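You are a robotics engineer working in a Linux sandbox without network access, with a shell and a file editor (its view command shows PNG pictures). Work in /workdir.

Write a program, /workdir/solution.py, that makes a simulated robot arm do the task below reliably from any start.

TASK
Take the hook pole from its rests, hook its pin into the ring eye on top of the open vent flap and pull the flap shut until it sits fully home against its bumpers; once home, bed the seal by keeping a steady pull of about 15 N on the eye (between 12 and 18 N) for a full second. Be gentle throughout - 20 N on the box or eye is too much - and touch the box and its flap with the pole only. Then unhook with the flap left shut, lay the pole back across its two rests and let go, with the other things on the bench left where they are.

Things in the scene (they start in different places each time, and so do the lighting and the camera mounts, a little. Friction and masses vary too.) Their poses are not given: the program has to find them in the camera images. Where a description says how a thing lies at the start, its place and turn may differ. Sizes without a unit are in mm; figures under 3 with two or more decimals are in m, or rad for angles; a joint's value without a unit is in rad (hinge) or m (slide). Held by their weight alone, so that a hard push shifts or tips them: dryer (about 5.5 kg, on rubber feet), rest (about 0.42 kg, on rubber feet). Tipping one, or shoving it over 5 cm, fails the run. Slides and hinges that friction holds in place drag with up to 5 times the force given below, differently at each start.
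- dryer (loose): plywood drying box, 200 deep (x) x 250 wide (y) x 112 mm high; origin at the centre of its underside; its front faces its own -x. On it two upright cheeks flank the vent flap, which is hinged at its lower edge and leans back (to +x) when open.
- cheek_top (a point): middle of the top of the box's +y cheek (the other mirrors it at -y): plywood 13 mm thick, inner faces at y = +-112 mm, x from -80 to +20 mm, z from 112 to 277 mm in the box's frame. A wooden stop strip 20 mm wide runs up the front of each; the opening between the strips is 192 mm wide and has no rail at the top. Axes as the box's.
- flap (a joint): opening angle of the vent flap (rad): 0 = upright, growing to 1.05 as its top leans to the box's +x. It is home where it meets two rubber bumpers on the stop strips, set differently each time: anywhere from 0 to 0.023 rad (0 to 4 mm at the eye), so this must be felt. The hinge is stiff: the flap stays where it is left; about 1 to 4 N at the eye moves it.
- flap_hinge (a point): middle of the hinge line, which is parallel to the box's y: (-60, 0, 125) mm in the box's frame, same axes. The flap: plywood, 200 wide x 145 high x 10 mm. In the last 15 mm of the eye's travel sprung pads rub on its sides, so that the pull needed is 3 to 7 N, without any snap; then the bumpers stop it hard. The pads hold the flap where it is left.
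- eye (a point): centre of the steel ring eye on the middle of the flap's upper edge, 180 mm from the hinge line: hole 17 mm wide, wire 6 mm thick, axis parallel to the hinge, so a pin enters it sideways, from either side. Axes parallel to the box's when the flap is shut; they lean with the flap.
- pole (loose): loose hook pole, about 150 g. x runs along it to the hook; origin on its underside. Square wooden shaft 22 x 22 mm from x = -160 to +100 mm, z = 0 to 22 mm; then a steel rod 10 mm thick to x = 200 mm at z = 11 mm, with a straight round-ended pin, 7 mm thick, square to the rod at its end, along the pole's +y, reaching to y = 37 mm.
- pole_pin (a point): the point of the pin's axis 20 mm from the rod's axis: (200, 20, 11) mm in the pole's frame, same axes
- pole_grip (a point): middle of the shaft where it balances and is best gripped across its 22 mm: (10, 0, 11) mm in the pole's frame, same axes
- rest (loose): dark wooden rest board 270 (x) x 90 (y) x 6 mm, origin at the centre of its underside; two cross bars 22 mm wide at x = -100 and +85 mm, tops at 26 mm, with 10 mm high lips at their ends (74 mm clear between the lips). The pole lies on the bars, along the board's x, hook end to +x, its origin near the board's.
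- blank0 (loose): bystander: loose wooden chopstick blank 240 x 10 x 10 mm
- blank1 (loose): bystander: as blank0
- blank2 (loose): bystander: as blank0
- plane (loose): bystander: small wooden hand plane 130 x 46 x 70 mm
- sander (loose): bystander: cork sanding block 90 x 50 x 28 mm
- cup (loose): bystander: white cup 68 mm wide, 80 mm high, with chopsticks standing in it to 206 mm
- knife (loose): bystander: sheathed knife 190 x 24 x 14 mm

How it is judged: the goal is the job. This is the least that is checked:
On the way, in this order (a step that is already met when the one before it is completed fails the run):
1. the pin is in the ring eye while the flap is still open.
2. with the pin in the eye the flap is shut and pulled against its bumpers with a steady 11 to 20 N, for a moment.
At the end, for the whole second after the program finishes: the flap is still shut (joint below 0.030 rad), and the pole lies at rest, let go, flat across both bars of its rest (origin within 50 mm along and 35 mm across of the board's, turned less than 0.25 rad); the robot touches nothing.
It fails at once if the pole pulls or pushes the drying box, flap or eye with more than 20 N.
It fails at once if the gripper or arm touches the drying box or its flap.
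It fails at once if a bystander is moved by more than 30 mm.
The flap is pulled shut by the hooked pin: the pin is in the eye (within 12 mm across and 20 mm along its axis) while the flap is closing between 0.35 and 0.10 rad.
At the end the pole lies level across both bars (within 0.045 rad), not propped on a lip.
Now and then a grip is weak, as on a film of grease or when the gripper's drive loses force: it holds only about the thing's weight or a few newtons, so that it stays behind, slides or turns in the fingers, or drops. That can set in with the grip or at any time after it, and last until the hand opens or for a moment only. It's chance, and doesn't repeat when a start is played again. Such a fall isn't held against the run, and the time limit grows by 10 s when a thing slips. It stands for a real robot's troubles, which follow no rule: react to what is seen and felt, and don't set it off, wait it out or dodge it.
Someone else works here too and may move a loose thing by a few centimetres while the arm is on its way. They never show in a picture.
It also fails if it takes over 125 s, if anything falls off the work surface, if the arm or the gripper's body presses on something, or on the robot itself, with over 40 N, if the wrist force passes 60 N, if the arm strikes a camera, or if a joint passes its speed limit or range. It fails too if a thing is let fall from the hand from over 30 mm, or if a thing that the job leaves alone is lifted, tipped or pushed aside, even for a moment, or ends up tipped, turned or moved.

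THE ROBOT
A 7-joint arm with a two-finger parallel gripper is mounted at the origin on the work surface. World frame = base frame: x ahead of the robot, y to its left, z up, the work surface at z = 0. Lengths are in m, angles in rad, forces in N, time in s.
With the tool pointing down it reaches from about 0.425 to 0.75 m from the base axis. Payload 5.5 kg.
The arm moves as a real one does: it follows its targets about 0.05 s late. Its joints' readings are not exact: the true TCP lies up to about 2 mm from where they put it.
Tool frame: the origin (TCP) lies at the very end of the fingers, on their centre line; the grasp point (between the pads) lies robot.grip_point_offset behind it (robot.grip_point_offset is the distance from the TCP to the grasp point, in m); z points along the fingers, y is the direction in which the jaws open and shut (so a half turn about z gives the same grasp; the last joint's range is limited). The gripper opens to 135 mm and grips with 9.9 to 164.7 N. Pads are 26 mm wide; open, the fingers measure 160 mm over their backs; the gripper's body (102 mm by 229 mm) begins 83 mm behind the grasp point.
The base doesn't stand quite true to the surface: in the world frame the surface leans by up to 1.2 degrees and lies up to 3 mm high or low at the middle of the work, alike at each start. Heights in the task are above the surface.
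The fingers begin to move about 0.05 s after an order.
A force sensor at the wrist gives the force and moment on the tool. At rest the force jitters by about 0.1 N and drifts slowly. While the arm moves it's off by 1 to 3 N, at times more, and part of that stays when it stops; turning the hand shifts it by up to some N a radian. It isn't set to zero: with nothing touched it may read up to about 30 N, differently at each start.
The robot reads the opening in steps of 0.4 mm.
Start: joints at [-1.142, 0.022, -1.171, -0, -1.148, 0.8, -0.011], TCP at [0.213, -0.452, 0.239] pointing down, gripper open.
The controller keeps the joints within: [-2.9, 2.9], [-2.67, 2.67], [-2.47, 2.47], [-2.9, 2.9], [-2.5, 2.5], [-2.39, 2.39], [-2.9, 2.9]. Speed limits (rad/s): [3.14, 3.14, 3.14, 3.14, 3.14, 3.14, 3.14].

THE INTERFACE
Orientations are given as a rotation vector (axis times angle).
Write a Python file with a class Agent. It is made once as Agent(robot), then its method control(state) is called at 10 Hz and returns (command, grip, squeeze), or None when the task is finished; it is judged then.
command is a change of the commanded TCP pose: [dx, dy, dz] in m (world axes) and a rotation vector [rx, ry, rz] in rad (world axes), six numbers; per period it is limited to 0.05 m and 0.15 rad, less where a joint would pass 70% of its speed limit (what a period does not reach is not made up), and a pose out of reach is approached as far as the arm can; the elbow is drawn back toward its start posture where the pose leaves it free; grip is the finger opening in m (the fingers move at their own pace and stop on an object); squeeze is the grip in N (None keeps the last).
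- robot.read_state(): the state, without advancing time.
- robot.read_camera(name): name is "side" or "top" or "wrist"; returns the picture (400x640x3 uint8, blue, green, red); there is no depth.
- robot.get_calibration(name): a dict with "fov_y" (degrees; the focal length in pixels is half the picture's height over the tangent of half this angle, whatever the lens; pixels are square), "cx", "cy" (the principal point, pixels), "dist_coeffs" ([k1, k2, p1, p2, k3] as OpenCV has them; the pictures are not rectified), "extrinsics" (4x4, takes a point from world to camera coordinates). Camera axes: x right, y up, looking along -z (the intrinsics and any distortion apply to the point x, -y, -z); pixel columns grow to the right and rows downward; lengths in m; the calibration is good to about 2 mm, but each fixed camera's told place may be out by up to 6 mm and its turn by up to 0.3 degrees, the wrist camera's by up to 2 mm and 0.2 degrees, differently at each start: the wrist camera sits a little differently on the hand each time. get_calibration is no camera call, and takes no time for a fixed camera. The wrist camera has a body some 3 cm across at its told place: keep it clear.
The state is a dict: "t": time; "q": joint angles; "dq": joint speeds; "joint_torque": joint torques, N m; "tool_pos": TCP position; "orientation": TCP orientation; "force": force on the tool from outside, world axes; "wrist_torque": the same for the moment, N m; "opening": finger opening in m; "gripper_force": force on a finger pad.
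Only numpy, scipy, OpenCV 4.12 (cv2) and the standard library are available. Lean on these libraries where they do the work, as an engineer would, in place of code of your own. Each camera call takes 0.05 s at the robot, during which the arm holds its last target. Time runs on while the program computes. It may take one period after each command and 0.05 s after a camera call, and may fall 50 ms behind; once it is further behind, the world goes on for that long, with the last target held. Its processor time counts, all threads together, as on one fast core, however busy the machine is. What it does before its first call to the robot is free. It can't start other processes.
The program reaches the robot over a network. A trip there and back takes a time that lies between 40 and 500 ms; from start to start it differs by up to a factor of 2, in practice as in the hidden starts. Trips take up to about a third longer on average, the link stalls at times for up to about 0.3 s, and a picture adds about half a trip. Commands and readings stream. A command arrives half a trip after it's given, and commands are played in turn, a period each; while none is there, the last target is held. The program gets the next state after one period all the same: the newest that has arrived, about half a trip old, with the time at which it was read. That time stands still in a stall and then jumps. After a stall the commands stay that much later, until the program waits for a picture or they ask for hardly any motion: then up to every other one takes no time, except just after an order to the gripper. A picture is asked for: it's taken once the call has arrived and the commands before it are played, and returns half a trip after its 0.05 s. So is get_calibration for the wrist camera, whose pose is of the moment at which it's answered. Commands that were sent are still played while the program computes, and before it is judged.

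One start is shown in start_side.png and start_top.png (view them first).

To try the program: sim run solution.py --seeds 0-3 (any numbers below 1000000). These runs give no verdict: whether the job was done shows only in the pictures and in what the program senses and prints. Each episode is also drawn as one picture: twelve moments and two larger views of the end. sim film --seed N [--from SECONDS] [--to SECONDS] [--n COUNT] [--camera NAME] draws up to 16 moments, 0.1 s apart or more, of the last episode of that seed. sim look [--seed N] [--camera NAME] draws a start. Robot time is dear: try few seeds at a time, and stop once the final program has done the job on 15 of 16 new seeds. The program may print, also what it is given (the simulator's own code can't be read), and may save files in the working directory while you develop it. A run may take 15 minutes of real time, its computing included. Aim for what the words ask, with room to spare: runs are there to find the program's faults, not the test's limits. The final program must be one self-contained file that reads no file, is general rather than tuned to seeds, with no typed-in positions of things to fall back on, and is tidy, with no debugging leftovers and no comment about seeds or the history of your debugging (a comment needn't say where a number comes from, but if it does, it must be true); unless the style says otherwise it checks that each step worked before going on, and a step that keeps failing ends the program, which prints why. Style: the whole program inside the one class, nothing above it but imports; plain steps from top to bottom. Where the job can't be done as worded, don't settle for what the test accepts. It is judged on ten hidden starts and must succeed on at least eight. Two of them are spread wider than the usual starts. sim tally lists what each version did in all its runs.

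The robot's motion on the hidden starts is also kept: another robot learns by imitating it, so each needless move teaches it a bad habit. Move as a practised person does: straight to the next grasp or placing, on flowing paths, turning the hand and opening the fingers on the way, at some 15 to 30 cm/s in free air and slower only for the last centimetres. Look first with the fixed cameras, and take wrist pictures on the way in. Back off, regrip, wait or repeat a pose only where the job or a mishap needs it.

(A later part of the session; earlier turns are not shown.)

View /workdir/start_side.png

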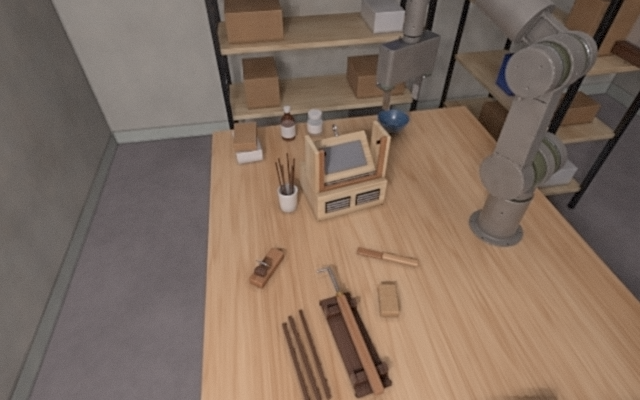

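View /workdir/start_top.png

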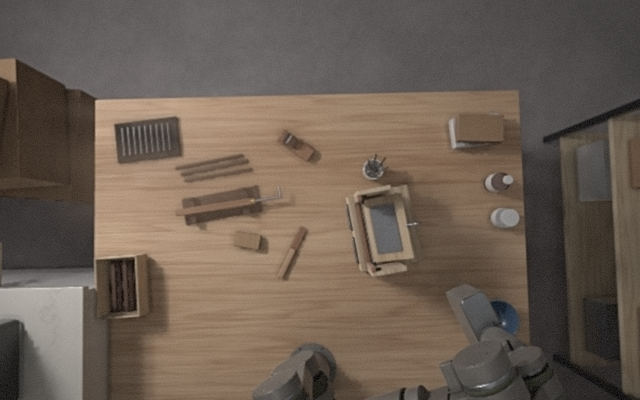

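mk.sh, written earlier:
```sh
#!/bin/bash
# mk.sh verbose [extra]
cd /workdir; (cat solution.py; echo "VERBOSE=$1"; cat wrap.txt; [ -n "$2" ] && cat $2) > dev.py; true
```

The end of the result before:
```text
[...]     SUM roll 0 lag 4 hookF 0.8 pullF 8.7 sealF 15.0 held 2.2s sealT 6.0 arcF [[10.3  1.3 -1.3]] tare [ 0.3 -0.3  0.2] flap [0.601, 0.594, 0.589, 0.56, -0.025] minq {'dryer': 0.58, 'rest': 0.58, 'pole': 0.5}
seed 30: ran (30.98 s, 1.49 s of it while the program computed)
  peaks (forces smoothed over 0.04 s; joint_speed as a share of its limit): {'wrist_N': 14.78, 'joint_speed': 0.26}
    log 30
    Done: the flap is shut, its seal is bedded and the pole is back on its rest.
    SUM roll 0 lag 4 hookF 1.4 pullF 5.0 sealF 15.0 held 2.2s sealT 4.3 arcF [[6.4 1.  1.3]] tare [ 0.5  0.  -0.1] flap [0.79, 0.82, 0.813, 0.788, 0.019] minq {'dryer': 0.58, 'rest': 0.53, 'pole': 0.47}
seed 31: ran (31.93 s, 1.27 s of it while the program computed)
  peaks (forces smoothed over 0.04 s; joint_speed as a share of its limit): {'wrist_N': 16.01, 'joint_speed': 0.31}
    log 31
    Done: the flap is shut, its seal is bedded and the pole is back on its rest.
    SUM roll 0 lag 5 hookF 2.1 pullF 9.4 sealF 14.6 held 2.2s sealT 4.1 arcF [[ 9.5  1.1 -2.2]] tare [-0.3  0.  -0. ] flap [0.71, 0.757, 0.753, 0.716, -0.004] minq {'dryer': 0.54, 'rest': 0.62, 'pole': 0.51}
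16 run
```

```bash
cd /workdir && cat -n solution.py
```

```bash
cd /workdir && cat wrap.txt inj.sh inj.txt mk.sh tr.py util.py; ls; ls pics | tail -30; sim tally
```

```text
     1	from collections import deque
     2	from types import SimpleNamespace
     3	
     4	import cv2
     5	import numpy as np
     6	from scipy.spatial.transform import Rotation, Slerp
     7	
     8	
     9	class Agent:
    10	    """Shuts the drying box's flap with the hook pole.
    11	
    12	    The steps are generators that yield one command a period. Poses are 4x4 matrices; the pole's frame is put
    13	    at its balance point. The hand holds the pole leaning back, so that the wrist camera sees pin and eye together.
    14	    """
    15	
    16	    PERIOD = 0.1
    17	    TRIES = 7
    18	    SPEED = 0.28
    19	    SQUEEZE = 140.0
    20	    OPENING = 0.058
    21	    SEAL_FORCE = 15.0
    22	    STIFFNESS = 5000.0                         # N/m of commanded travel against the bumpers, taken on the high side
    23	    SHOULDER = np.array([0.0, 0.0, 0.2785])
    24	    HAND_LENGTH = 0.415                        # from the wrist's last bending joint to the TCP
    25	    REACH = 0.85                               # from the shoulder to that joint, short of a straight arm
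    26	    HINGE = np.array([-0.060, 0.0, 0.125])
    27	    EYE = np.array([-0.060, 0.0, 0.307])       # 2 mm above its true place, as the box's outline is fitted a little low
    28	    PIN = np.array([0.190, 0.020, 0.0])
    29	    FERRULE = np.array([0.090, 0.0, 0.011])
    30	    PLAY = 0.005                               # of the pin in the eye, from its centre
    31	    ASIDE = 0.031                              # slide along the pin that takes it out of the eye
    32	    ON_REST = np.array([0.010, 0.0, 0.037])    # the pole's place in the rest's frame
    33	    GREY, STEEL, BRASS, RED, DARK, WOOD = range(6)
    34	    WORTH = np.array([1, 1, 1, 1, 1, 0.4], np.float32)    # how much an edge of each material says about a match
    35	
    36	    class Mishap(Exception):
    37	        """A step did not work."""
    38	
    39	    def __init__(self, robot):
    40	        cv2.setNumThreads(1)
    41	        self.build_models()
    42	        self.bench = self.frame((0, 0, 0.0068), (0.0142, 0.0135, 0))    # the surface, as it leans against the base
    43	        self.turns = [self.bench @ self.frame(rotvec=(0, 0, yaw)) for yaw in np.radians(np.arange(0, 360, 10))]
    44	        self.places = self.grid(np.arange(0.28, 0.8, 0.012), np.arange(-0.5, 0.56, 0.012), [0]) @ self.bench[:3, :3].T
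    45	        self.flip = np.eye(4)                                # a half turn, should the pole land upside down
    46	        self.spots = [0.0]                                   # where to grip, from the balance point
    47	        self.robot = robot
    48	        self.wrist_calibration = robot.get_calibration('wrist')
    49	        self.state = robot.read_state()
    50	        self.start = self.target = self.hand()
    51	        self.wrist_camera = np.linalg.inv(self.wrist_calibration['extrinsics'] @ self.start)
    52	        self.trail = deque([self.target[:3, 3]] * 15, 15)    # the last commanded places, newest first
    53	        self.lag = 6                                         # periods until a command shows in the state
    54	        self.opening, self.squeeze = self.state['opening'], self.SQUEEZE
    55	        self.dryer = self.rest = self.pole = None
    56	        self.held = None                                     # the pole in the tool frame, while it is gripped
    57	        self.slipped = self.hooked = self.sealed = False
    58	        self.limp = 0                                        # periods for which the gripper has lacked force
    59	        self.steps = self.job()
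    60	
    61	    def control(self, state):
    62	        self.state = state
    63	        command = next(self.steps, None)
    64	        return None if command is None else (command, self.opening, self.squeeze)
    65	
    66	    # ---------------------------------------------------------------- the job
    67	
    68	    def job(self):
    69	        for _ in range(self.TRIES):
    70	            try:
    71	                yield from self.work()
    72	                print('Done: the flap is shut, its seal is bedded and the pole is back on its rest.')
    73	                return
    74	            except self.Mishap as mishap:
    75	                print(f"At {self.state['t']:.1f} s: {mishap}.")
    76	                yield from self.brake()
    77	        print('Giving up: that was one mishap too many.')
    78	
    79	    def work(self):
    80	        """Does what is still to be done. After a mishap it first gets clear, and renews a grip that slipped."""
    81	        if self.rest is None:
    82	            self.survey()
    83	        if self.hooked:
    84	            yield from self.back_out()
    85	        if self.held is None:
    86	            if self.pole is None:
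    87	                yield from self.find_pole()
    88	            yield from self.look_at_pole()
    89	            if self.sealed and self.lies_on_rest(self.pole.pose):
    90	                return
    91	            yield from self.take_pole()
    92	        if (self.slipped or self.limp or self.spots[0]) and not self.sealed:
    93	            yield from self.lay_down()
    94	            yield from self.take_pole()
    95	        if not self.sealed:
    96	            yield from self.hook_eye()
    97	            yield from self.pull_shut()
    98	            yield from self.bed_seal()
    99	            yield from self.unhook()
   100	        yield from self.lay_down()
   101	
   102	    def survey(self):
   103	        """Finds the box, the rest and the pole with the fixed cameras."""
   104	        views = self.fixed_views()
   105	        self.find_dryer(views, 0.75)
   106	        rest = self.find_rest(views)
   107	        ways = rest.pose, rest.pose @ self.frame(rotvec=(0, 0, np.pi))
   108	        poles = [[self.pole_on(way, [view]) for view in views] for way in ways]
   109	        best = np.argmax([top.quality + side.quality + 0.05 * top.pose[:3, 0] @ self.dryer.pose[:3, 0] for top, side in poles])
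   110	        rest.pose, self.pole = ways[best], poles[best][0]
   111	        self.require(self.pole.quality > 0.2, 'the pole is not on its rest')
   112	        self.rest = rest
   113	
   114	    def look_at_pole(self):
   115	        """Brings the open hand above the pole and finds it from there."""
   116	        self.opening, self.squeeze = self.OPENING, self.SQUEEZE
   117	        guess, self.pole = self.pole, None
   118	        above = self.reachable(self.frame(guess.pose[:3, 0] * -0.03 + (0, 0, 0.13)) @ self.grasp_for(guess.pose))
   119	        yield from self.travel(*self.route(self.target, above))
   120	        view = yield from self.wrist_view()
   121	        if self.lies_on_rest(guess.pose, margin=2):
   122	            self.spots = [0.0]
   123	            self.see_rest(view, 0.004)
   124	            pole = self.pole_on(self.rest.pose, [view])
   125	        else:
   126	            self.opening = 0.042    # other things may lie close
   127	            pole = self.pole_near(guess.pose, [view], 0.03)
   128	            self.require(pole.quality > 0.25, 'the pole is not where it was seen')
   129	            yield from self.travel((self.reachable(self.raised(self.grasp_for(pole.pose), 0.06)), 0.15))
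   130	            pole = self.pole_near(pole.pose, [view, (yield from self.wrist_view())], 0.01)
   131	        self.require(pole.quality > 0.3, 'the pole is not where it was seen')
   132	        self.pole = pole
   133	
   134	    def take_pole(self):
   135	        """Grips the pole and lifts it off."""
   136	        grasp = self.grasp_for(self.pole.pose)
   137	        if self.lies_on_rest(self.pole.pose, margin=2):
   138	            yield from self.travel((self.raised(grasp, 0.035), 0.2), (grasp, 0.08))
   139	        else:
   140	            yield from self.feel_down(grasp)
   141	        self.opening = 0.0
   142	        for _ in range(20):
   143	            yield from self.step(self.target)
   144	            if self.state['gripper_force'] > 0.9 * self.SQUEEZE:
   145	                break
   146	        if self.state['gripper_force'] < 0.9 * self.SQUEEZE or not 0.018 < self.state['opening'] < 0.026:
   147	            yield from self.let_go()
   148	            raise self.Mishap('the fingers did not close firmly on the shaft')
   149	        self.held = self.gripped = np.linalg.solve(self.hand(), self.pole.pose)
   150	        self.grip_spread = self.pole.spread + self.spread(.0007, .003, .0007, .01, .003, .02)
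   151	        self.slipped, self.limp = False, 0
   152	
   153	    def hook_eye(self):
   154	        """Carries the pole to the flap, lines the pin up beside the eye and slides it in."""
   155	        self.choose_roll(self.held)
   156	        yield from self.carry_to(self.short_of_eye())
   157	        view = yield from self.wrist_view()
   158	        self.check_grip(view)
   159	        dryer = self.locate(self.dryer_model, [view], self.dryer.pose, self.dryer.angle, 0.06, 0.2,
   160	                            self.spread(.02, .02, .003, .005, .005, .1, .1))
   161	        if dryer.quality < 0.4:
   162	            self.find_dryer(self.fixed_views(), self.dryer.angle)
   163	            raise self.Mishap('the drying box is not where it was seen')
   164	        self.dryer = dryer
   165	        self.choose_roll(self.held)
   166	        yield from self.travel((self.hooked_hand(self.dryer.angle, aside=self.ASIDE), 0.15))
   167	        self.hooked = True
   168	        view = yield from self.wrist_view()
   169	        self.check_grip(view)
   170	        self.see_flap(view, self.dryer.angle)
   171	        self.zero = self.state['force']
   172	        yield from self.travel((self.hooked_hand(self.dryer.angle, aside=self.ASIDE - 0.005), 0.03),
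   173	                               (self.hooked_hand(self.dryer.angle), 0.035), limit=9)
   174	
   175	    def pull_shut(self):
   176	        """Draws the flap a little way, sees that it follows, and swings it to just short of the bumpers."""
   177	        start, short = self.dryer.angle, 0.022
   178	        if start > short + 0.1:
   179	            yield from self.travel((self.hooked_hand(start - 0.055, lead=self.PLAY), 0.04), limit=15)
   180	            view = yield from self.wrist_view()
   181	            self.check_grip(view)
   182	            self.see_flap(view, start - 0.04)
   183	            self.require(self.dryer.angle < start - 0.012, 'the flap does not follow the pin')
   184	            start -= 0.055
   185	        if start > short:
   186	            angles = np.linspace(start, short, 21)[1:]
   187	            yield from self.travel(*[(self.hooked_hand(angle, lead=self.PLAY), 0.09 if angle > 0.1 else 0.04)
   188	                                     for angle in angles], limit=16)
   189	        self.dryer.angle = min(start, short)
   190	
   191	    def bed_seal(self):
   192	        """Feels for the bumpers and holds the pull. Travel still on its way counts as force to come."""
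   193	        start, axes = self.target, self.dryer.pose[:3, :3]
   194	        drawn, lift, since = [0.0] * (self.lag + 2), 0.0, None
   195	        for _ in range(200):
   196	            before = self.state['t']
   197	            yield from self.step(self.frame(axes @ (-drawn[-1], 0, lift)) @ start)
   198	            now, force = self.state['t'], (self.state['force'] - self.zero) @ axes
   199	            pull = np.linalg.norm(force) * np.sign(force[0])
   200	            since = (since or now) if abs(pull - self.SEAL_FORCE) < 1.5 else None
   201	            if since and now - since > 1.2:
   202	                return
   203	            advance = 0.0
   204	            if now > before and abs(pull - self.SEAL_FORCE) > 0.5:
   205	                wanted = min((self.SEAL_FORCE + 0.4 - pull) / self.STIFFNESS, 0.0018)
   206	                advance = 0.7 * (wanted - (drawn[-1] - drawn[-self.lag - 1]))
   207	                advance = max(advance, 0) if wanted > 0 else min(advance, 0)
   208	                lift = np.clip(lift + 4e-5 * force[2], -0.003, 0.003)
   209	            drawn.append(drawn[-1] + advance)
   210	            if drawn[-1] > 0.18 * self.dryer.angle + 0.014:
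   211	                break
   212	        self.slipped = True
   213	        raise self.Mishap('the pull does not build up')
   214	
   215	    def unhook(self):
   216	        """Eases off, slides the pin out and sees that the flap stayed shut."""
   217	        back = -self.dryer.pose[:3, 0]
   218	        eased = self.frame(back * (back @ (self.hand() - self.target)[:3, 3] - self.PLAY + 0.0005)) @ self.target
   219	        self.sealed = True
   220	        yield from self.travel((eased, 0.015), (self.slid_out(eased), 0.06))
   221	        view = yield from self.wrist_view()
   222	        self.see_held(view)
   223	        self.see_flap(view, 0.01)
   224	        self.sealed = self.dryer.angle < 0.035
   225	        self.require(self.sealed, 'the flap did not stay shut')
   226	        self.hooked = False
   227	
   228	    def lay_down(self):
   229	        """Carries the pole to its rest, sets it on the bars, lets go and sees that it lies there."""
   230	        if np.linalg.norm((self.placing_hand() - self.target)[:3, 3]) > 0.06:
   231	            yield from self.carry_to(self.reachable(self.raised(self.placing_hand(), 0.11)))
   232	        view = yield from self.wrist_view()
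   233	        self.see_held(view)
   234	        self.see_rest(view, 0.001)
   235	        place = self.raised(self.placing_hand(), 0.004 if self.slipped else 0.0012)
   236	        if self.slipped:
   237	            self.squeeze = 12.0    # loose enough for the bars to level the pole
   238	        yield from self.travel((self.raised(place, 0.02), 0.18), (place, 0.04))
   239	        yield from self.let_go()
   240	        self.spots = [0.0]
   241	        view = yield from self.wrist_view()
   242	        self.see_rest(view, 0.001)
   243	        self.pole = self.pole_on(self.rest.pose, [view])
   244	        self.require(self.pole.quality > 0.3 and self.lies_on_rest(self.pole.pose), 'the pole does not lie well on its rest')
   245	
   246	    def let_go(self):
   247	        self.opening, self.squeeze, self.held = self.OPENING, self.SQUEEZE, None
   248	        for _ in range(20):
   249	            yield from self.step(self.target)
   250	            if self.state['opening'] > 0.03:
   251	                break
   252	        yield from self.travel((self.reachable(self.raised(self.target, 0.11)), 0.2))
   253	
   254	    # ---------------------------------------------------------------- after a mishap
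   255	
   256	    def back_out(self):
   257	        """Takes the pin out of the eye, or away from it, and the hand away from the flap."""
   258	        view = yield from self.wrist_view()
   259	        self.see_held(view)
   260	        self.see_flap(view, None)
   261	        pin = self.carry(np.linalg.solve(self.dryer.pose, view.hand @ self.held), self.PIN)
< truncated lines 262-581 >
...   def scores(self, model, views, guesses, shifts, thin=1):
   582	        """For each guess, the shift with the most contrast across the outline: (score, pose, flap angle)."""
   583	        found = []
   584	        for pose, angle in guesses:
   585	            score = np.zeros(len(shifts))
   586	            for view in views:
   587	                point, out, material, _ = (a[::thin] for a in self.outline(model, pose, angle, view))
   588	                if not len(point):
   589	                    continue
   590	                to_camera = np.linalg.solve(view.camera, pose)
   591	                point = self.carry(to_camera, point).astype(np.float32)
   592	                step = (out @ to_camera[:2, :3].T).astype(np.float32)
   593	                step *= 3 / np.linalg.norm(step, axis=1, keepdims=True)
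   594	                moved = (shifts @ view.camera[:3, :3]).astype(np.float32)
   595	                x, y, z = (moved[:, None, k] + point[:, k] for k in range(3))
   596	                scale = float(view.focal) / np.maximum(z, 0.01)
   597	                u, v = x * scale + float(view.centre[0]), y * scale + float(view.centre[1])
   598	                inside = (u > 3) & (v > 3) & (u < int(view.size[0]) - 4) & (v < int(view.size[1]) - 4)
   599	                v += (material * view.size[1]).astype(np.float32)
   600	                inner, outer = (cv2.remap(view.soft, u + side * step[:, 0], v + side * step[:, 1], cv2.INTER_NEAREST)
   601	                                for side in (-1, 1))
   602	                worth = self.WORTH[material]
   603	                score += (np.clip(self.contrast(inner - outer, material), -0.3, 1) * inside) @ worth / (worth.sum() + 10)
   604	            found.append((score.max(), self.frame(shifts[score.argmax()]) @ pose, angle))
   605	        return found
   606	
   607	    def contrast(self, difference, material):
   608	        """From the layers' difference across an edge. Wood comes in many shades, so any change counts for it."""
   609	        own, brightness = difference[..., 0], difference[..., 1]
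   610	        return np.where(material == self.WOOD, np.abs(own) + np.abs(brightness) - 0.15, own)
   611	
   612	    def fit(self, model, views, pose, angle, spread):
   613	        """Moves the model onto the edges near its outline. `spread` is the covariance of the pose it starts from."""
   614	        prior, prior_angle, prior_weight = pose, angle, np.linalg.inv(spread)
   615	        for reach in (8, 6, 4, 3, 2, 2):
   616	            off = np.linalg.solve(prior, pose)
   617	            off = np.r_[off[:3, 3], cv2.Rodrigues(off[:3, :3])[0].ravel(), angle - prior_angle]
   618	            jacobian, error, match, worth = map(np.concatenate, zip(*(self.edges(model, pose, angle, view, reach) for view in views)))
   619	            weighted = jacobian.T * match / 2
   620	            weight = prior_weight + weighted @ jacobian
   621	            step = np.linalg.solve(weight, weighted @ error - prior_weight @ off)
   622	            pose, angle = pose @ self.frame(step[:3], step[3:6]), angle + step[6]
   623	        return SimpleNamespace(pose=pose, angle=angle, spread=np.linalg.inv(weight), quality=match @ worth / (worth.sum() + 10))
   624	
   625	    def edges(self, model, pose, angle, view, reach):
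   626	        """For each outline point: its pixel motion with the pose, the pixels to the nearest edge, and the trust in it."""
   627	        local, out, material, hinged = self.outline(model, pose, angle, view)
   628	        to_camera = np.linalg.solve(view.camera, pose)
   629	        point = self.carry(to_camera, local)
   630	        pixel = point[:, :2] / np.maximum(point[:, 2:], 0.01) * view.focal + view.centre
   631	        inside = ((pixel > 4) & (pixel < view.size - 5)).all(1)
   632	        if not inside.any():
   633	            return np.zeros((0, 7)), np.zeros(0), np.zeros(0), np.zeros(0)
   634	        local, out, material, hinged, point, pixel = (a[inside] for a in (local, out, material, hinged, point, pixel))
   635	        normal = out @ to_camera[:2, :3].T
   636	        slant = np.linalg.norm(normal, axis=1)
   637	        offsets = np.arange(-reach - 2, reach + 2.1, 0.5)
   638	        u, v = (np.clip(pixel[:, k, None] + (normal[:, k] / slant)[:, None] * offsets, 0, view.size[k] - 1)
   639	                .astype(np.float32) for k in range(2))
   640	        layer = cv2.remap(view.layers, u, v + np.float32(material[:, None] * view.size[1]), cv2.INTER_LINEAR)
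   641	        colour = cv2.remap(view.colour, u, v, cv2.INTER_LINEAR)
   642	        colour[material == self.STEEL, :, 0] = 0    # glints would pass for edges
   643	        offsets = offsets[4:-4]
   644	        contrast = np.clip(self.contrast(layer[:, :-8] - layer[:, 8:], material[:, None]), 0, 1)
   645	        response = contrast * np.linalg.norm(colour[:, 3:-5] - colour[:, 5:-3], axis=2) * np.exp(-0.5 * (offsets / reach) ** 2)
   646	        peak = response.argmax(1)
   647	        crest = np.maximum(response - 0.5 * response.max(1, keepdims=True), 0) * (np.abs(offsets - offsets[peak, None]) <= 1.5)
   648	        error = crest @ offsets / (crest.sum(1) + 1e-12)
   649	        match = np.minimum(contrast[np.arange(len(peak)), peak] / 0.6, 1) / (1 + (error / (0.4 * reach)) ** 2)
   650	        push = out * (view.focal / point[:, 2] / slant)[:, None]
   651	        return np.c_[push, np.cross(local, push), np.cross(local - self.HINGE, push)[:, 1] * hinged], error, match, self.WORTH[material]
   652	
   653	    def outline(self, model, pose, angle, view):
   654	        """Visible outline points in the thing's frame: place, outward direction, material and whether on the flap."""
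   655	        flap = self.flap_frame(angle)
   656	        point, along, face_a, face_b = (a.copy() for a in (model.point, model.along, model.face_a, model.face_b))
   657	        for array in (point, along, face_a, face_b):
   658	            array[model.hinged] = array[model.hinged] @ flap[:3, :3].T
   659	        point[model.hinged] += flap[:3, 3]
   660	        lens = np.linalg.solve(pose, view.camera[:, 3])[:3]
   661	        ray = (lens - point) / np.linalg.norm(lens - point, axis=1, keepdims=True)
   662	        keep = ((ray * face_a).sum(1) * (ray * face_b).sum(1) < 0) | (model.radius != 0)
   663	        keep &= np.abs((ray * along).sum(1)) < 0.9
   664	        radius, material = model.radius[keep, None], model.material[keep]
   665	        out = np.cross(along[keep], ray[keep])
   666	        out /= np.linalg.norm(out, axis=1, keepdims=True)
   667	        out *= np.sign((out * (face_a + face_b)[keep]).sum(1, keepdims=True) + radius)
   668	        point = point[keep] + out * np.abs(radius)
   669	        seen, beside = np.ones(len(point), bool), point + 0.0015 * out
   670	        for part, place in ((~model.block_hinged, np.eye(4)), (model.block_hinged, flap)):
   671	            before, behind = self.crossings(beside, lens, place, model.bounds[part])
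   672	            before &= self.crossings(point, lens, place, model.bounds[part] + (2e-4, -2e-4))[0]
   673	            seen &= ~(before | behind & (model.block_material[part, None] == material)).any(0)
   674	        for place, bounds in view.hiding:
   675	            seen &= ~self.crossings(beside, lens, np.linalg.solve(pose, place), bounds)[0].any(0)
   676	        return point[seen], out[seen], material[seen], model.hinged[keep][seen]
   677	
   678	    def crossings(self, points, lens, place, bounds):
   679	        """For each block and point: whether the line of sight meets the block before the point, and behind it."""
   680	        into = np.linalg.inv(place)
   681	        points = self.carry(into, points)
   682	        ray = self.carry(into, lens) - points + 1e-9
   683	        low, high = ((bounds[:, None, :, side] - points) / ray for side in (0, 1))
   684	        enter, leave = np.minimum(low, high).max(2), np.maximum(low, high).min(2)
   685	        return (enter < leave) & (leave > 0.003), (enter < leave) & (leave <= 0.003)
   686	
   687	    def make_view(self, picture, calibration, camera):
   688	        """Rectifies a picture and stacks one layer per material, in which it stands out; brightness lies beside each."""
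   689	        size = picture.shape[1::-1]
   690	        focal = size[1] / 2 / np.tan(np.radians(calibration['fov_y']) / 2)
   691	        centre = np.array([calibration['cx'], calibration['cy']])
   692	        matrix = np.array([[focal, 0, centre[0]], [0, focal, centre[1]], [0, 0, 1]])
   693	        maps = cv2.initUndistortRectifyMap(matrix, np.array(calibration['dist_coeffs']), None, matrix, size, cv2.CV_16SC2)
   694	        picture = cv2.remap(picture, *maps, cv2.INTER_LINEAR, borderMode=cv2.BORDER_REPLICATE)
   695	        smooth = cv2.GaussianBlur(picture.astype(np.float32), (0, 0), 0.7)
   696	        blue, green, red = cv2.split(cv2.log(smooth + 20))
   697	        reddish, grey = red - 1.7 * green + 0.7 * blue, 5 * (blue - red)
   698	        layers = cv2.merge([np.vstack([grey, grey, -12 * reddish, 20 * reddish, -2 * green, 15 * reddish]),
   699	                            np.tile(2.5 * green, (6, 1))])
   700	        return SimpleNamespace(camera=camera @ np.diag([1, -1, -1, 1]), focal=focal, centre=centre, size=np.array(size),
   701	                               layers=layers, soft=cv2.GaussianBlur(layers, (0, 0), 1.5), hiding=[],
   702	                               colour=cv2.transform(smooth, np.array([[0.11, 0.59, 0.3], [-1, 0, 1], [2, -4.8, 2.8]])))
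   703	
   704	    # ---------------------------------------------------------------- shapes and geometry
   705	
   706	    def build_models(self):
   707	        """Shapes in mm. Blocks: x, y and z ranges, material, on the flap. Rods: ends, radius, points, material, on the flap."""
   708	        both = (-1, 1)
   709	        ring = [(-60 + 11.5 * np.sin(a), 0, 307 - 11.5 * np.cos(a)) for a in np.linspace(0.6, 2 * np.pi - 0.6, 9)]
   710	        self.dryer_model = self.model(
   711	            blocks=[((-100, 100), (-125, 125), (2, 112), self.WOOD, False),
   712	                    ((-79, -69), (-96, 96), (112, 126), self.RED, False),
   713	                    ((-65, -55), (-99.5, 99.5), (130, 275), self.WOOD, True),
   714	                    ((-67, -65), (-75, 75), (155.5, 246.5), self.GREY, True)]
   715	            + [((-80, 20), (112 * s, 125 * s), (112, 277), self.WOOD, False) for s in both]
   716	            + [((-80, -68.5), (96.5 * s, 112 * s), (112, 277), self.RED, False) for s in both]
   717	            + [((-102, -100), (16 * s, 95 * s), (31, 84), self.GREY, False) for s in both],
   718	            rods=[(a, b, 2.6, 1, self.STEEL, True) for a, b in zip(ring, ring[1:])])
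   719	        self.rest_model = self.model(
   720	            blocks=[((-135, 135), (-45, 45), (0, 6), self.DARK, False)]
   721	            + [((x - 11, x + 11), (-45, 45), (6, 36), self.DARK, False) for x in (-100, 85)])
   722	        self.pole_model = self.model(
   723	            blocks=[((-170, 89.3), (-10.25, 10.25), (-10.4, 10.4), self.WOOD, False)],
   724	            rods=[((96, -5, 10.3), (96, 5, 10.3), 5.8, 8, self.BRASS, False),
   725	                  ((108, 0, 0), (186, 0, 0), 4.4, 12, self.STEEL, False),
   726	                  ((190, 8, 0), (190, 34, 0), 3.1, 10, self.STEEL, False)])
   727	        self.pole_bulk = np.array([[(-170, 105), (-15, 15), (-12, 12)], [(105, 196), (-9, 9), (-5, 5)],
   728	                                   [(183, 197), (0, 40), (-5, 5)]]) / 1000
   729	
   730	    @staticmethod
   731	    def model(blocks, rods=()):
   732	        """Points along the edges of the blocks and along both sides of the rods."""
   733	        rows, axes = [], np.eye(3)
   734	        bounds = np.sort([block[:3] for block in blocks], axis=2) / 1000
   735	
   736	        def add(a, b, count, *traits):
   737	            along = (b - a) / np.linalg.norm(b - a)
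   738	            rows.extend((a + (b - a) * (n + 0.5) / count, along, *traits) for n in range(count))
   739	
   740	        for bound, (*_, material, hinged) in zip(bounds, blocks):
   741	            for k, side_i, side_j in np.ndindex(3, 2, 2):
   742	                i, j = (k + 1) % 3, (k + 2) % 3
   743	                a, b = (axes[k] * end + axes[i] * bound[i, side_i] + axes[j] * bound[j, side_j] for end in bound[k])
   744	                add(a, b, round(np.linalg.norm(b - a) / 0.01), axes[i] * (2 * side_i - 1), axes[j] * (2 * side_j - 1),
   745	                    0.0, material, hinged)
   746	        for a, b, radius, count, material, hinged in rods:
   747	            for side in (-1, 1):
   748	                add(np.array(a) / 1000, np.array(b) / 1000, count, np.zeros(3), np.zeros(3), side * radius / 1000,
   749	                    material, hinged)
   750	        names = 'point', 'along', 'face_a', 'face_b', 'radius', 'material', 'hinged'
   751	        return SimpleNamespace(bounds=bounds, block_material=np.array([block[3] for block in blocks]),
   752	                               block_hinged=np.array([block[4] for block in blocks]),
   753	                               **{name: np.array(column) for name, column in zip(names, zip(*rows))})
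   754	
   755	    def flap_frame(self, angle):
   756	        """Takes points of the shut flap to the open one, in the box's frame."""
   757	        return self.frame(self.HINGE, (0, angle, 0)) @ self.frame(-self.HINGE)
   758	
   759	    def raised(self, pose, height):
   760	        return self.frame((0, 0, height)) @ pose
   761	
   762	    def between(self, start, goal, shares):
   763	        """Poses of the hand between two. It turns the way that keeps the last joint within its range."""
   764	        down = Rotation.from_rotvec((np.pi, 0, 0))
   765	        angles = (Rotation.from_matrix([start[:3, :3], goal[:3, :3]]) * down).as_euler('ZYX')
   766	        angles[:, 0] = (angles[:, 0] - 1.0) % (2 * np.pi) + 1.0
   767	        return [self.frame(start[:3, 3] + share * (goal - start)[:3, 3],
   768	                           (Rotation.from_euler('ZYX', angles[0] + share * (angles[1] - angles[0])) * down).as_rotvec())
   769	                for share in shares]
   770	
   771	    @staticmethod
   772	    def frame(position=(0, 0, 0), rotvec=(0, 0, 0)):
   773	        pose = np.eye(4)
   774	        pose[:3, :3] = cv2.Rodrigues(np.array(rotvec, float))[0]
   775	        pose[:3, 3] = position
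   776	        return pose
   777	
   778	    @staticmethod
   779	    def carry(pose, points):
   780	        return points @ pose[:3, :3].T + pose[:3, 3]
   781	
   782	    @staticmethod
   783	    def grid(*axes):
   784	        return np.stack(np.meshgrid(*axes), -1).reshape(-1, 3)
   785	
   786	    @staticmethod
   787	    def spread(x, y, z, roll, pitch, yaw, flap=0.001):
   788	        return np.diag(np.square([x, y, z, roll, pitch, yaw, flap]))
```

```text

import pickle, time as _time, os as _os
_Base = Agent
def _show(f): return f'{(f.pose[:3,3]*1e3).round(1)} {Rotation.from_matrix(f.pose[:3,:3]).as_euler("xyz",degrees=True).round(2)} a={f.angle:.3f} q={f.quality:.2f}'
class _Rec:
    def __init__(s, r): s.r=r; s.grip_point_offset=r.grip_point_offset; s.pics=[]; s.cal={}
    def read_state(s): return s.r.read_state()
    def get_calibration(s,n): s.cal[n]=s.r.get_calibration(n); return s.cal[n]
    def read_camera(s,n):
        im=s.r.read_camera(n); s.pics.append((n,im,s.r.read_state())); return im
class Agent(_Base):
    def __init__(s, robot):
        np.set_printoptions(suppress=True, linewidth=200)
        s.log=[]; s.fits=[]; s.depth=0; s.phase=''; s.np_=s.nf=0
        k=len(_os.listdir('/workdir/logs')); s.file=open(f'/workdir/logs/{k}.pkl','wb'); print('log',k)
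        super().__init__(_Rec(robot))
    def _note(s, fn, model, *a, **k):
        s.depth+=1
        try: f=fn(model,*a,**k)
        finally: s.depth-=1
        if s.depth==0:
            name=[n for n in('dryer','rest','pole') if getattr(s,n+'_model') is model]
            name=name[0] if name else '?'
            extra=''
            if name=='pole' and s.held is not None:
                d=np.linalg.solve(s.hand()@s.gripped,f.pose); extra=f' dpin={((s.carry(d,s.PIN)-s.PIN)*1e3).round(1)} dgrip={(d[:3,3]*1e3).round(1)}'
            if name=='dryer': extra=f' eye={(s.carry(f.pose@s.flap_frame(f.angle),s.EYE)*1e3).round(1)}'
            s.fits.append((len(s.robot.pics)-1,name,f.pose.copy(),f.angle,f.quality,s.phase))
            if VERBOSE: print(f"  {s.state['t']:.1f} {name} {_show(f)}{extra}")
        return f
    def fit(s,*a,**k): return s._note(super().fit,*a,**k)
    def best_fit(s,*a,**k): return s._note(super().best_fit,*a,**k)
    def control(s, state):
        out=super().control(state)
        g=s.steps; names=[]
        while g is not None and getattr(g,'gi_frame',None) is not None: names.append(g.__name__); g=g.gi_yieldfrom
        ph='/'.join(n for n in names[1:] if n not in('work','travel','wrist_view','step','carry_to'))
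        if ph!=s.phase:
            s.phase=ph
            if VERBOSE: print(f"{state['t']:.1f} {ph}")
        s.log.append((state,s.target.copy(),s.phase,s.opening,getattr(s,'zero',None)))
        pickle.dump(('log',s.log[-1]),s.file)
        for p in s.robot.pics[s.np_:]: pickle.dump(('pics',p),s.file)
        for p in s.fits[s.nf:]: pickle.dump(('fits',p),s.file)
        if len(s.log)==1: pickle.dump(('cal',(s.robot.cal,s.wrist_camera)),s.file)
        s.np_,s.nf=len(s.robot.pics),len(s.fits); s.file.flush()
        if out is None: s._summary()
        return out
    def _summary(s):
        L=s.log;f=lambda ph:[(l[0]['t'],np.linalg.norm(l[0]['force']-l[4])) for l in L if l[2] in ph and l[4] is not None]
        mx=lambda ph:round(max([x[1] for x in f(ph)]+[0]),1)
        S=np.array(f(('bed_seal','unhook'))+[(0,0)]);ok=S[(S[:,1]>13)&(S[:,1]<17),0]
        U=[l for l in L if l[2]=='lay_down' and l[4] is not None];B=s.dryer.pose[:3,:3]
        arc=[(l[0]['force']-l[4])@B for l in L if l[2]=='bed_seal'][:1]
        print(f"SUM roll {np.degrees(s.roll):.0f} lag {s.lag} hookF {mx(('hook_eye',))} pullF {mx(('pull_shut',))} sealF {mx(('bed_seal','unhook'))} held {np.ptp(ok) if len(ok) else 0:.1f}s sealT {len(f(('bed_seal',)))/10} arcF {np.round(arc,1)} tare {((U[2][0]['force']-U[2][4])@B).round(1) if len(U)>2 else ''}",
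              'flap',[round(float(x[3]),3) for x in s.fits if x[1]=='dryer'],'minq',{n:round(float(min(x[4] for x in s.fits[4:] if x[1]==n)),2) for n in('dryer','rest','pole') if any(x[1]==n for x in s.fits[4:])})
        for n in('dryer','rest'):
            P=[x[2] for x in s.fits if x[1]==n];d=max(np.linalg.norm((a-b)[:2,3]) for a,b in zip(P,P[1:])) if len(P)>1 else 0
            if d>.014: print('MOVED',n,[round(np.linalg.norm((a-b)[:2,3])*1e3) for a,b in zip(P,P[1:])])
        G=[(round(l[0]['t'],1),round(l[0]['gripper_force'])) for l in L if l[3]==0 and .018<l[0]['opening']<.023 and 13<abs(l[0]['gripper_force']-0)<120 and l[2]!='take_pole']
        if G: print('WEAK',G[0],G[-1],len(G))
inj () 
{ 
    ( cat inj.txt;
    echo "PHASE,COUNT,LEN='$1',$2,3" ) > inj2.txt;
    ./mk.sh $4 inj2.txt;
    cp dev.py dev_$1$2.py;
    sim run dev_$1$2.py --seeds $3 | grep -v "printed"
}
_Log=Agent
class Agent(_Log):
    def control(s,state):
        out=super().control(state)
        if out is None: return None
        s.cnt=getattr(s,'cnt',{});s.cnt[s.phase]=s.cnt.get(s.phase,0)+1
        if s.phase==PHASE and s.cnt[s.phase]==COUNT: s.left=LEN; print('INJECT',round(state['t'],1))
        if getattr(s,'left',0)>0:
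            s.left-=1; return out[0],0.0232,out[2]
        return out
    def look_at_pole(s):
        if s.state['t']>12: s.TRIES=0; raise StopIteration
        return super().look_at_pole()
    def find_pole(s):
        try: yield from super().find_pole()
        finally: s.steps=iter(())
#!/bin/bash
# mk.sh verbose [extra]
cd /workdir; (cat solution.py; echo "VERBOSE=$1"; cat wrap.txt; [ -n "$2" ] && cat $2) > dev.py; true
from util import *
import sys
np.set_printoptions(precision=1,suppress=True,linewidth=200)
D=load(sys.argv[1]);t0,t1=map(float,sys.argv[2:4])
B=[f for f in D['fits'] if f[1]=='dryer'];B=B[min(2,len(B)-1)][2]
for st,T,ph,op,z in D['log']:
  if t0<=st['t']<=t1:
    z=D['log'][0][0]['force'] if z is None else z
    print(f"{st['t']:.2f}",ph[:20],((st['force']-z)@B[:3,:3]),'cmd',(T[:3,3]-B[:3,3])@B[:3,:3]*1e3,'is',(st['tool_pos']-B[:3,3])@B[:3,:3]*1e3,round(st['opening']*1e3,1),round(st['gripper_force']),(st['wrist_torque']@B[:3,:3]).round(2).tolist())
import numpy as np, cv2, pickle
from scipy.spatial.transform import Rotation as R
def back(cal,uv,z):
    f=200/np.tan(np.radians(cal['fov_y']/2));K=np.array([[f,0,cal['cx']],[0,f,cal['cy']],[0,0,1]])
    n=cv2.undistortPoints(np.array([[uv]],float),K,np.array(cal['dist_coeffs']))[0,0]
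    T=np.linalg.inv(cal['extrinsics']);d=T[:3,:3]@[n[0],-n[1],-1];return T[:3,3]+d*(z-T[2,3])/d[2]
def load(k):
    D=dict(log=[],pics=[],fits=[],cal=[])
    with open(f'/workdir/logs/{k}.pkl','rb') as f:
        while 1:
            try: a,b=pickle.load(f)
            except Exception: break
            D[a].append(b)
    return D
a.png
b.png
bundle.py
data
dev.py
dev_bed_seal10.py
dev_hook_eye16.py
dev_pull_shut12.py
ex
explore.py
grab.py
inj.sh
inj.txt
inj2.txt
kin.npy
kin.py
logs
m_side.png
m_top.png
mk.sh
off.py
ov.py
pics
solution.py
start_side.png
start_top.png
t1.py
t2.py
t3.py
t4.py
t5.py
t6.py
tr.py
util.py
v1.py
vis.py
w.png
wrap.txt
z.png
film_24_11.png
film_24_4.png
film_24_5.png
film_24_6.png
film_24_7.png
film_24_8.png
film_24_9.png
film_25_12.png
film_26_13.png
film_27_14.png
film_28_15.png
film_44_16.png
film_44_17.png
film_44_18.png
film_44_19.png
film_44_20.png
film_44_21.png
film_44_22.png
film_44_23.png
film_44_24.png
film_44_25.png
film_44_26.png
film_44_27.png
film_44_28.png
film_44_29.png
film_44_30.png
film_44_31.png
look_1.png
part_0_0.png
part_1_13.png
version 1, grab.py: 2 runs, on seeds 0-1; peak wrist force 0 N, highest fall 0 mm, largest shift of a thing to be left alone 0 mm
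version 2, grab.py: 8 runs, on seeds 2-9; peak wrist force 0 N, highest fall 0 mm, largest shift of a thing to be left alone 0 mm
version 3, explore.py: 1 runs, on seeds 0; peak wrist force 5 N, highest fall 0 mm, largest shift of a thing to be left alone 0 mm
version 4, dev.py: 1 runs, on seeds 0; peak wrist force 64 N, highest fall 0 mm, largest shift of a thing to be left alone 0 mm
version 5, dev.py: 1 runs, on seeds 0; peak wrist force 15 N, highest fall 0 mm, largest shift of a thing to be left alone 0 mm
version 6, dev.py: 3 runs, on seeds 1-3; peak wrist force 18 N, highest fall 0 mm, largest shift of a thing to be left alone 0 mm
version 7, dev.py: 8 runs, on seeds 4-11; peak wrist force 15 N, highest fall 0 mm, largest shift of a thing to be left alone 0 mm
version 8, dev_hook_eye16.py: 1 runs, on seeds 12; peak wrist force 62 N, highest fall 222 mm, largest shift of a thing to be left alone 19 mm
version 9, dev_bed_seal10.py: 1 runs, on seeds 13; peak wrist force 15 N, highest fall 128 mm, largest shift of a thing to be left alone 0 mm
version 10, dev_pull_shut12.py: 1 runs, on seeds 14; peak wrist force 12 N, highest fall 82 mm, largest shift of a thing to be left alone 42 mm
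version 11, dev_bed_seal10.py: 1 runs, on seeds 15; peak wrist force 13 N, highest fall 103 mm, largest shift of a thing to be left alone 0 mm
version 12, dev.py: 16 runs, on seeds 16-31; peak wrist force 31 N, highest fall 4 mm, largest shift of a thing to be left alone 119 mm
The program as it stands hasn't run.
```

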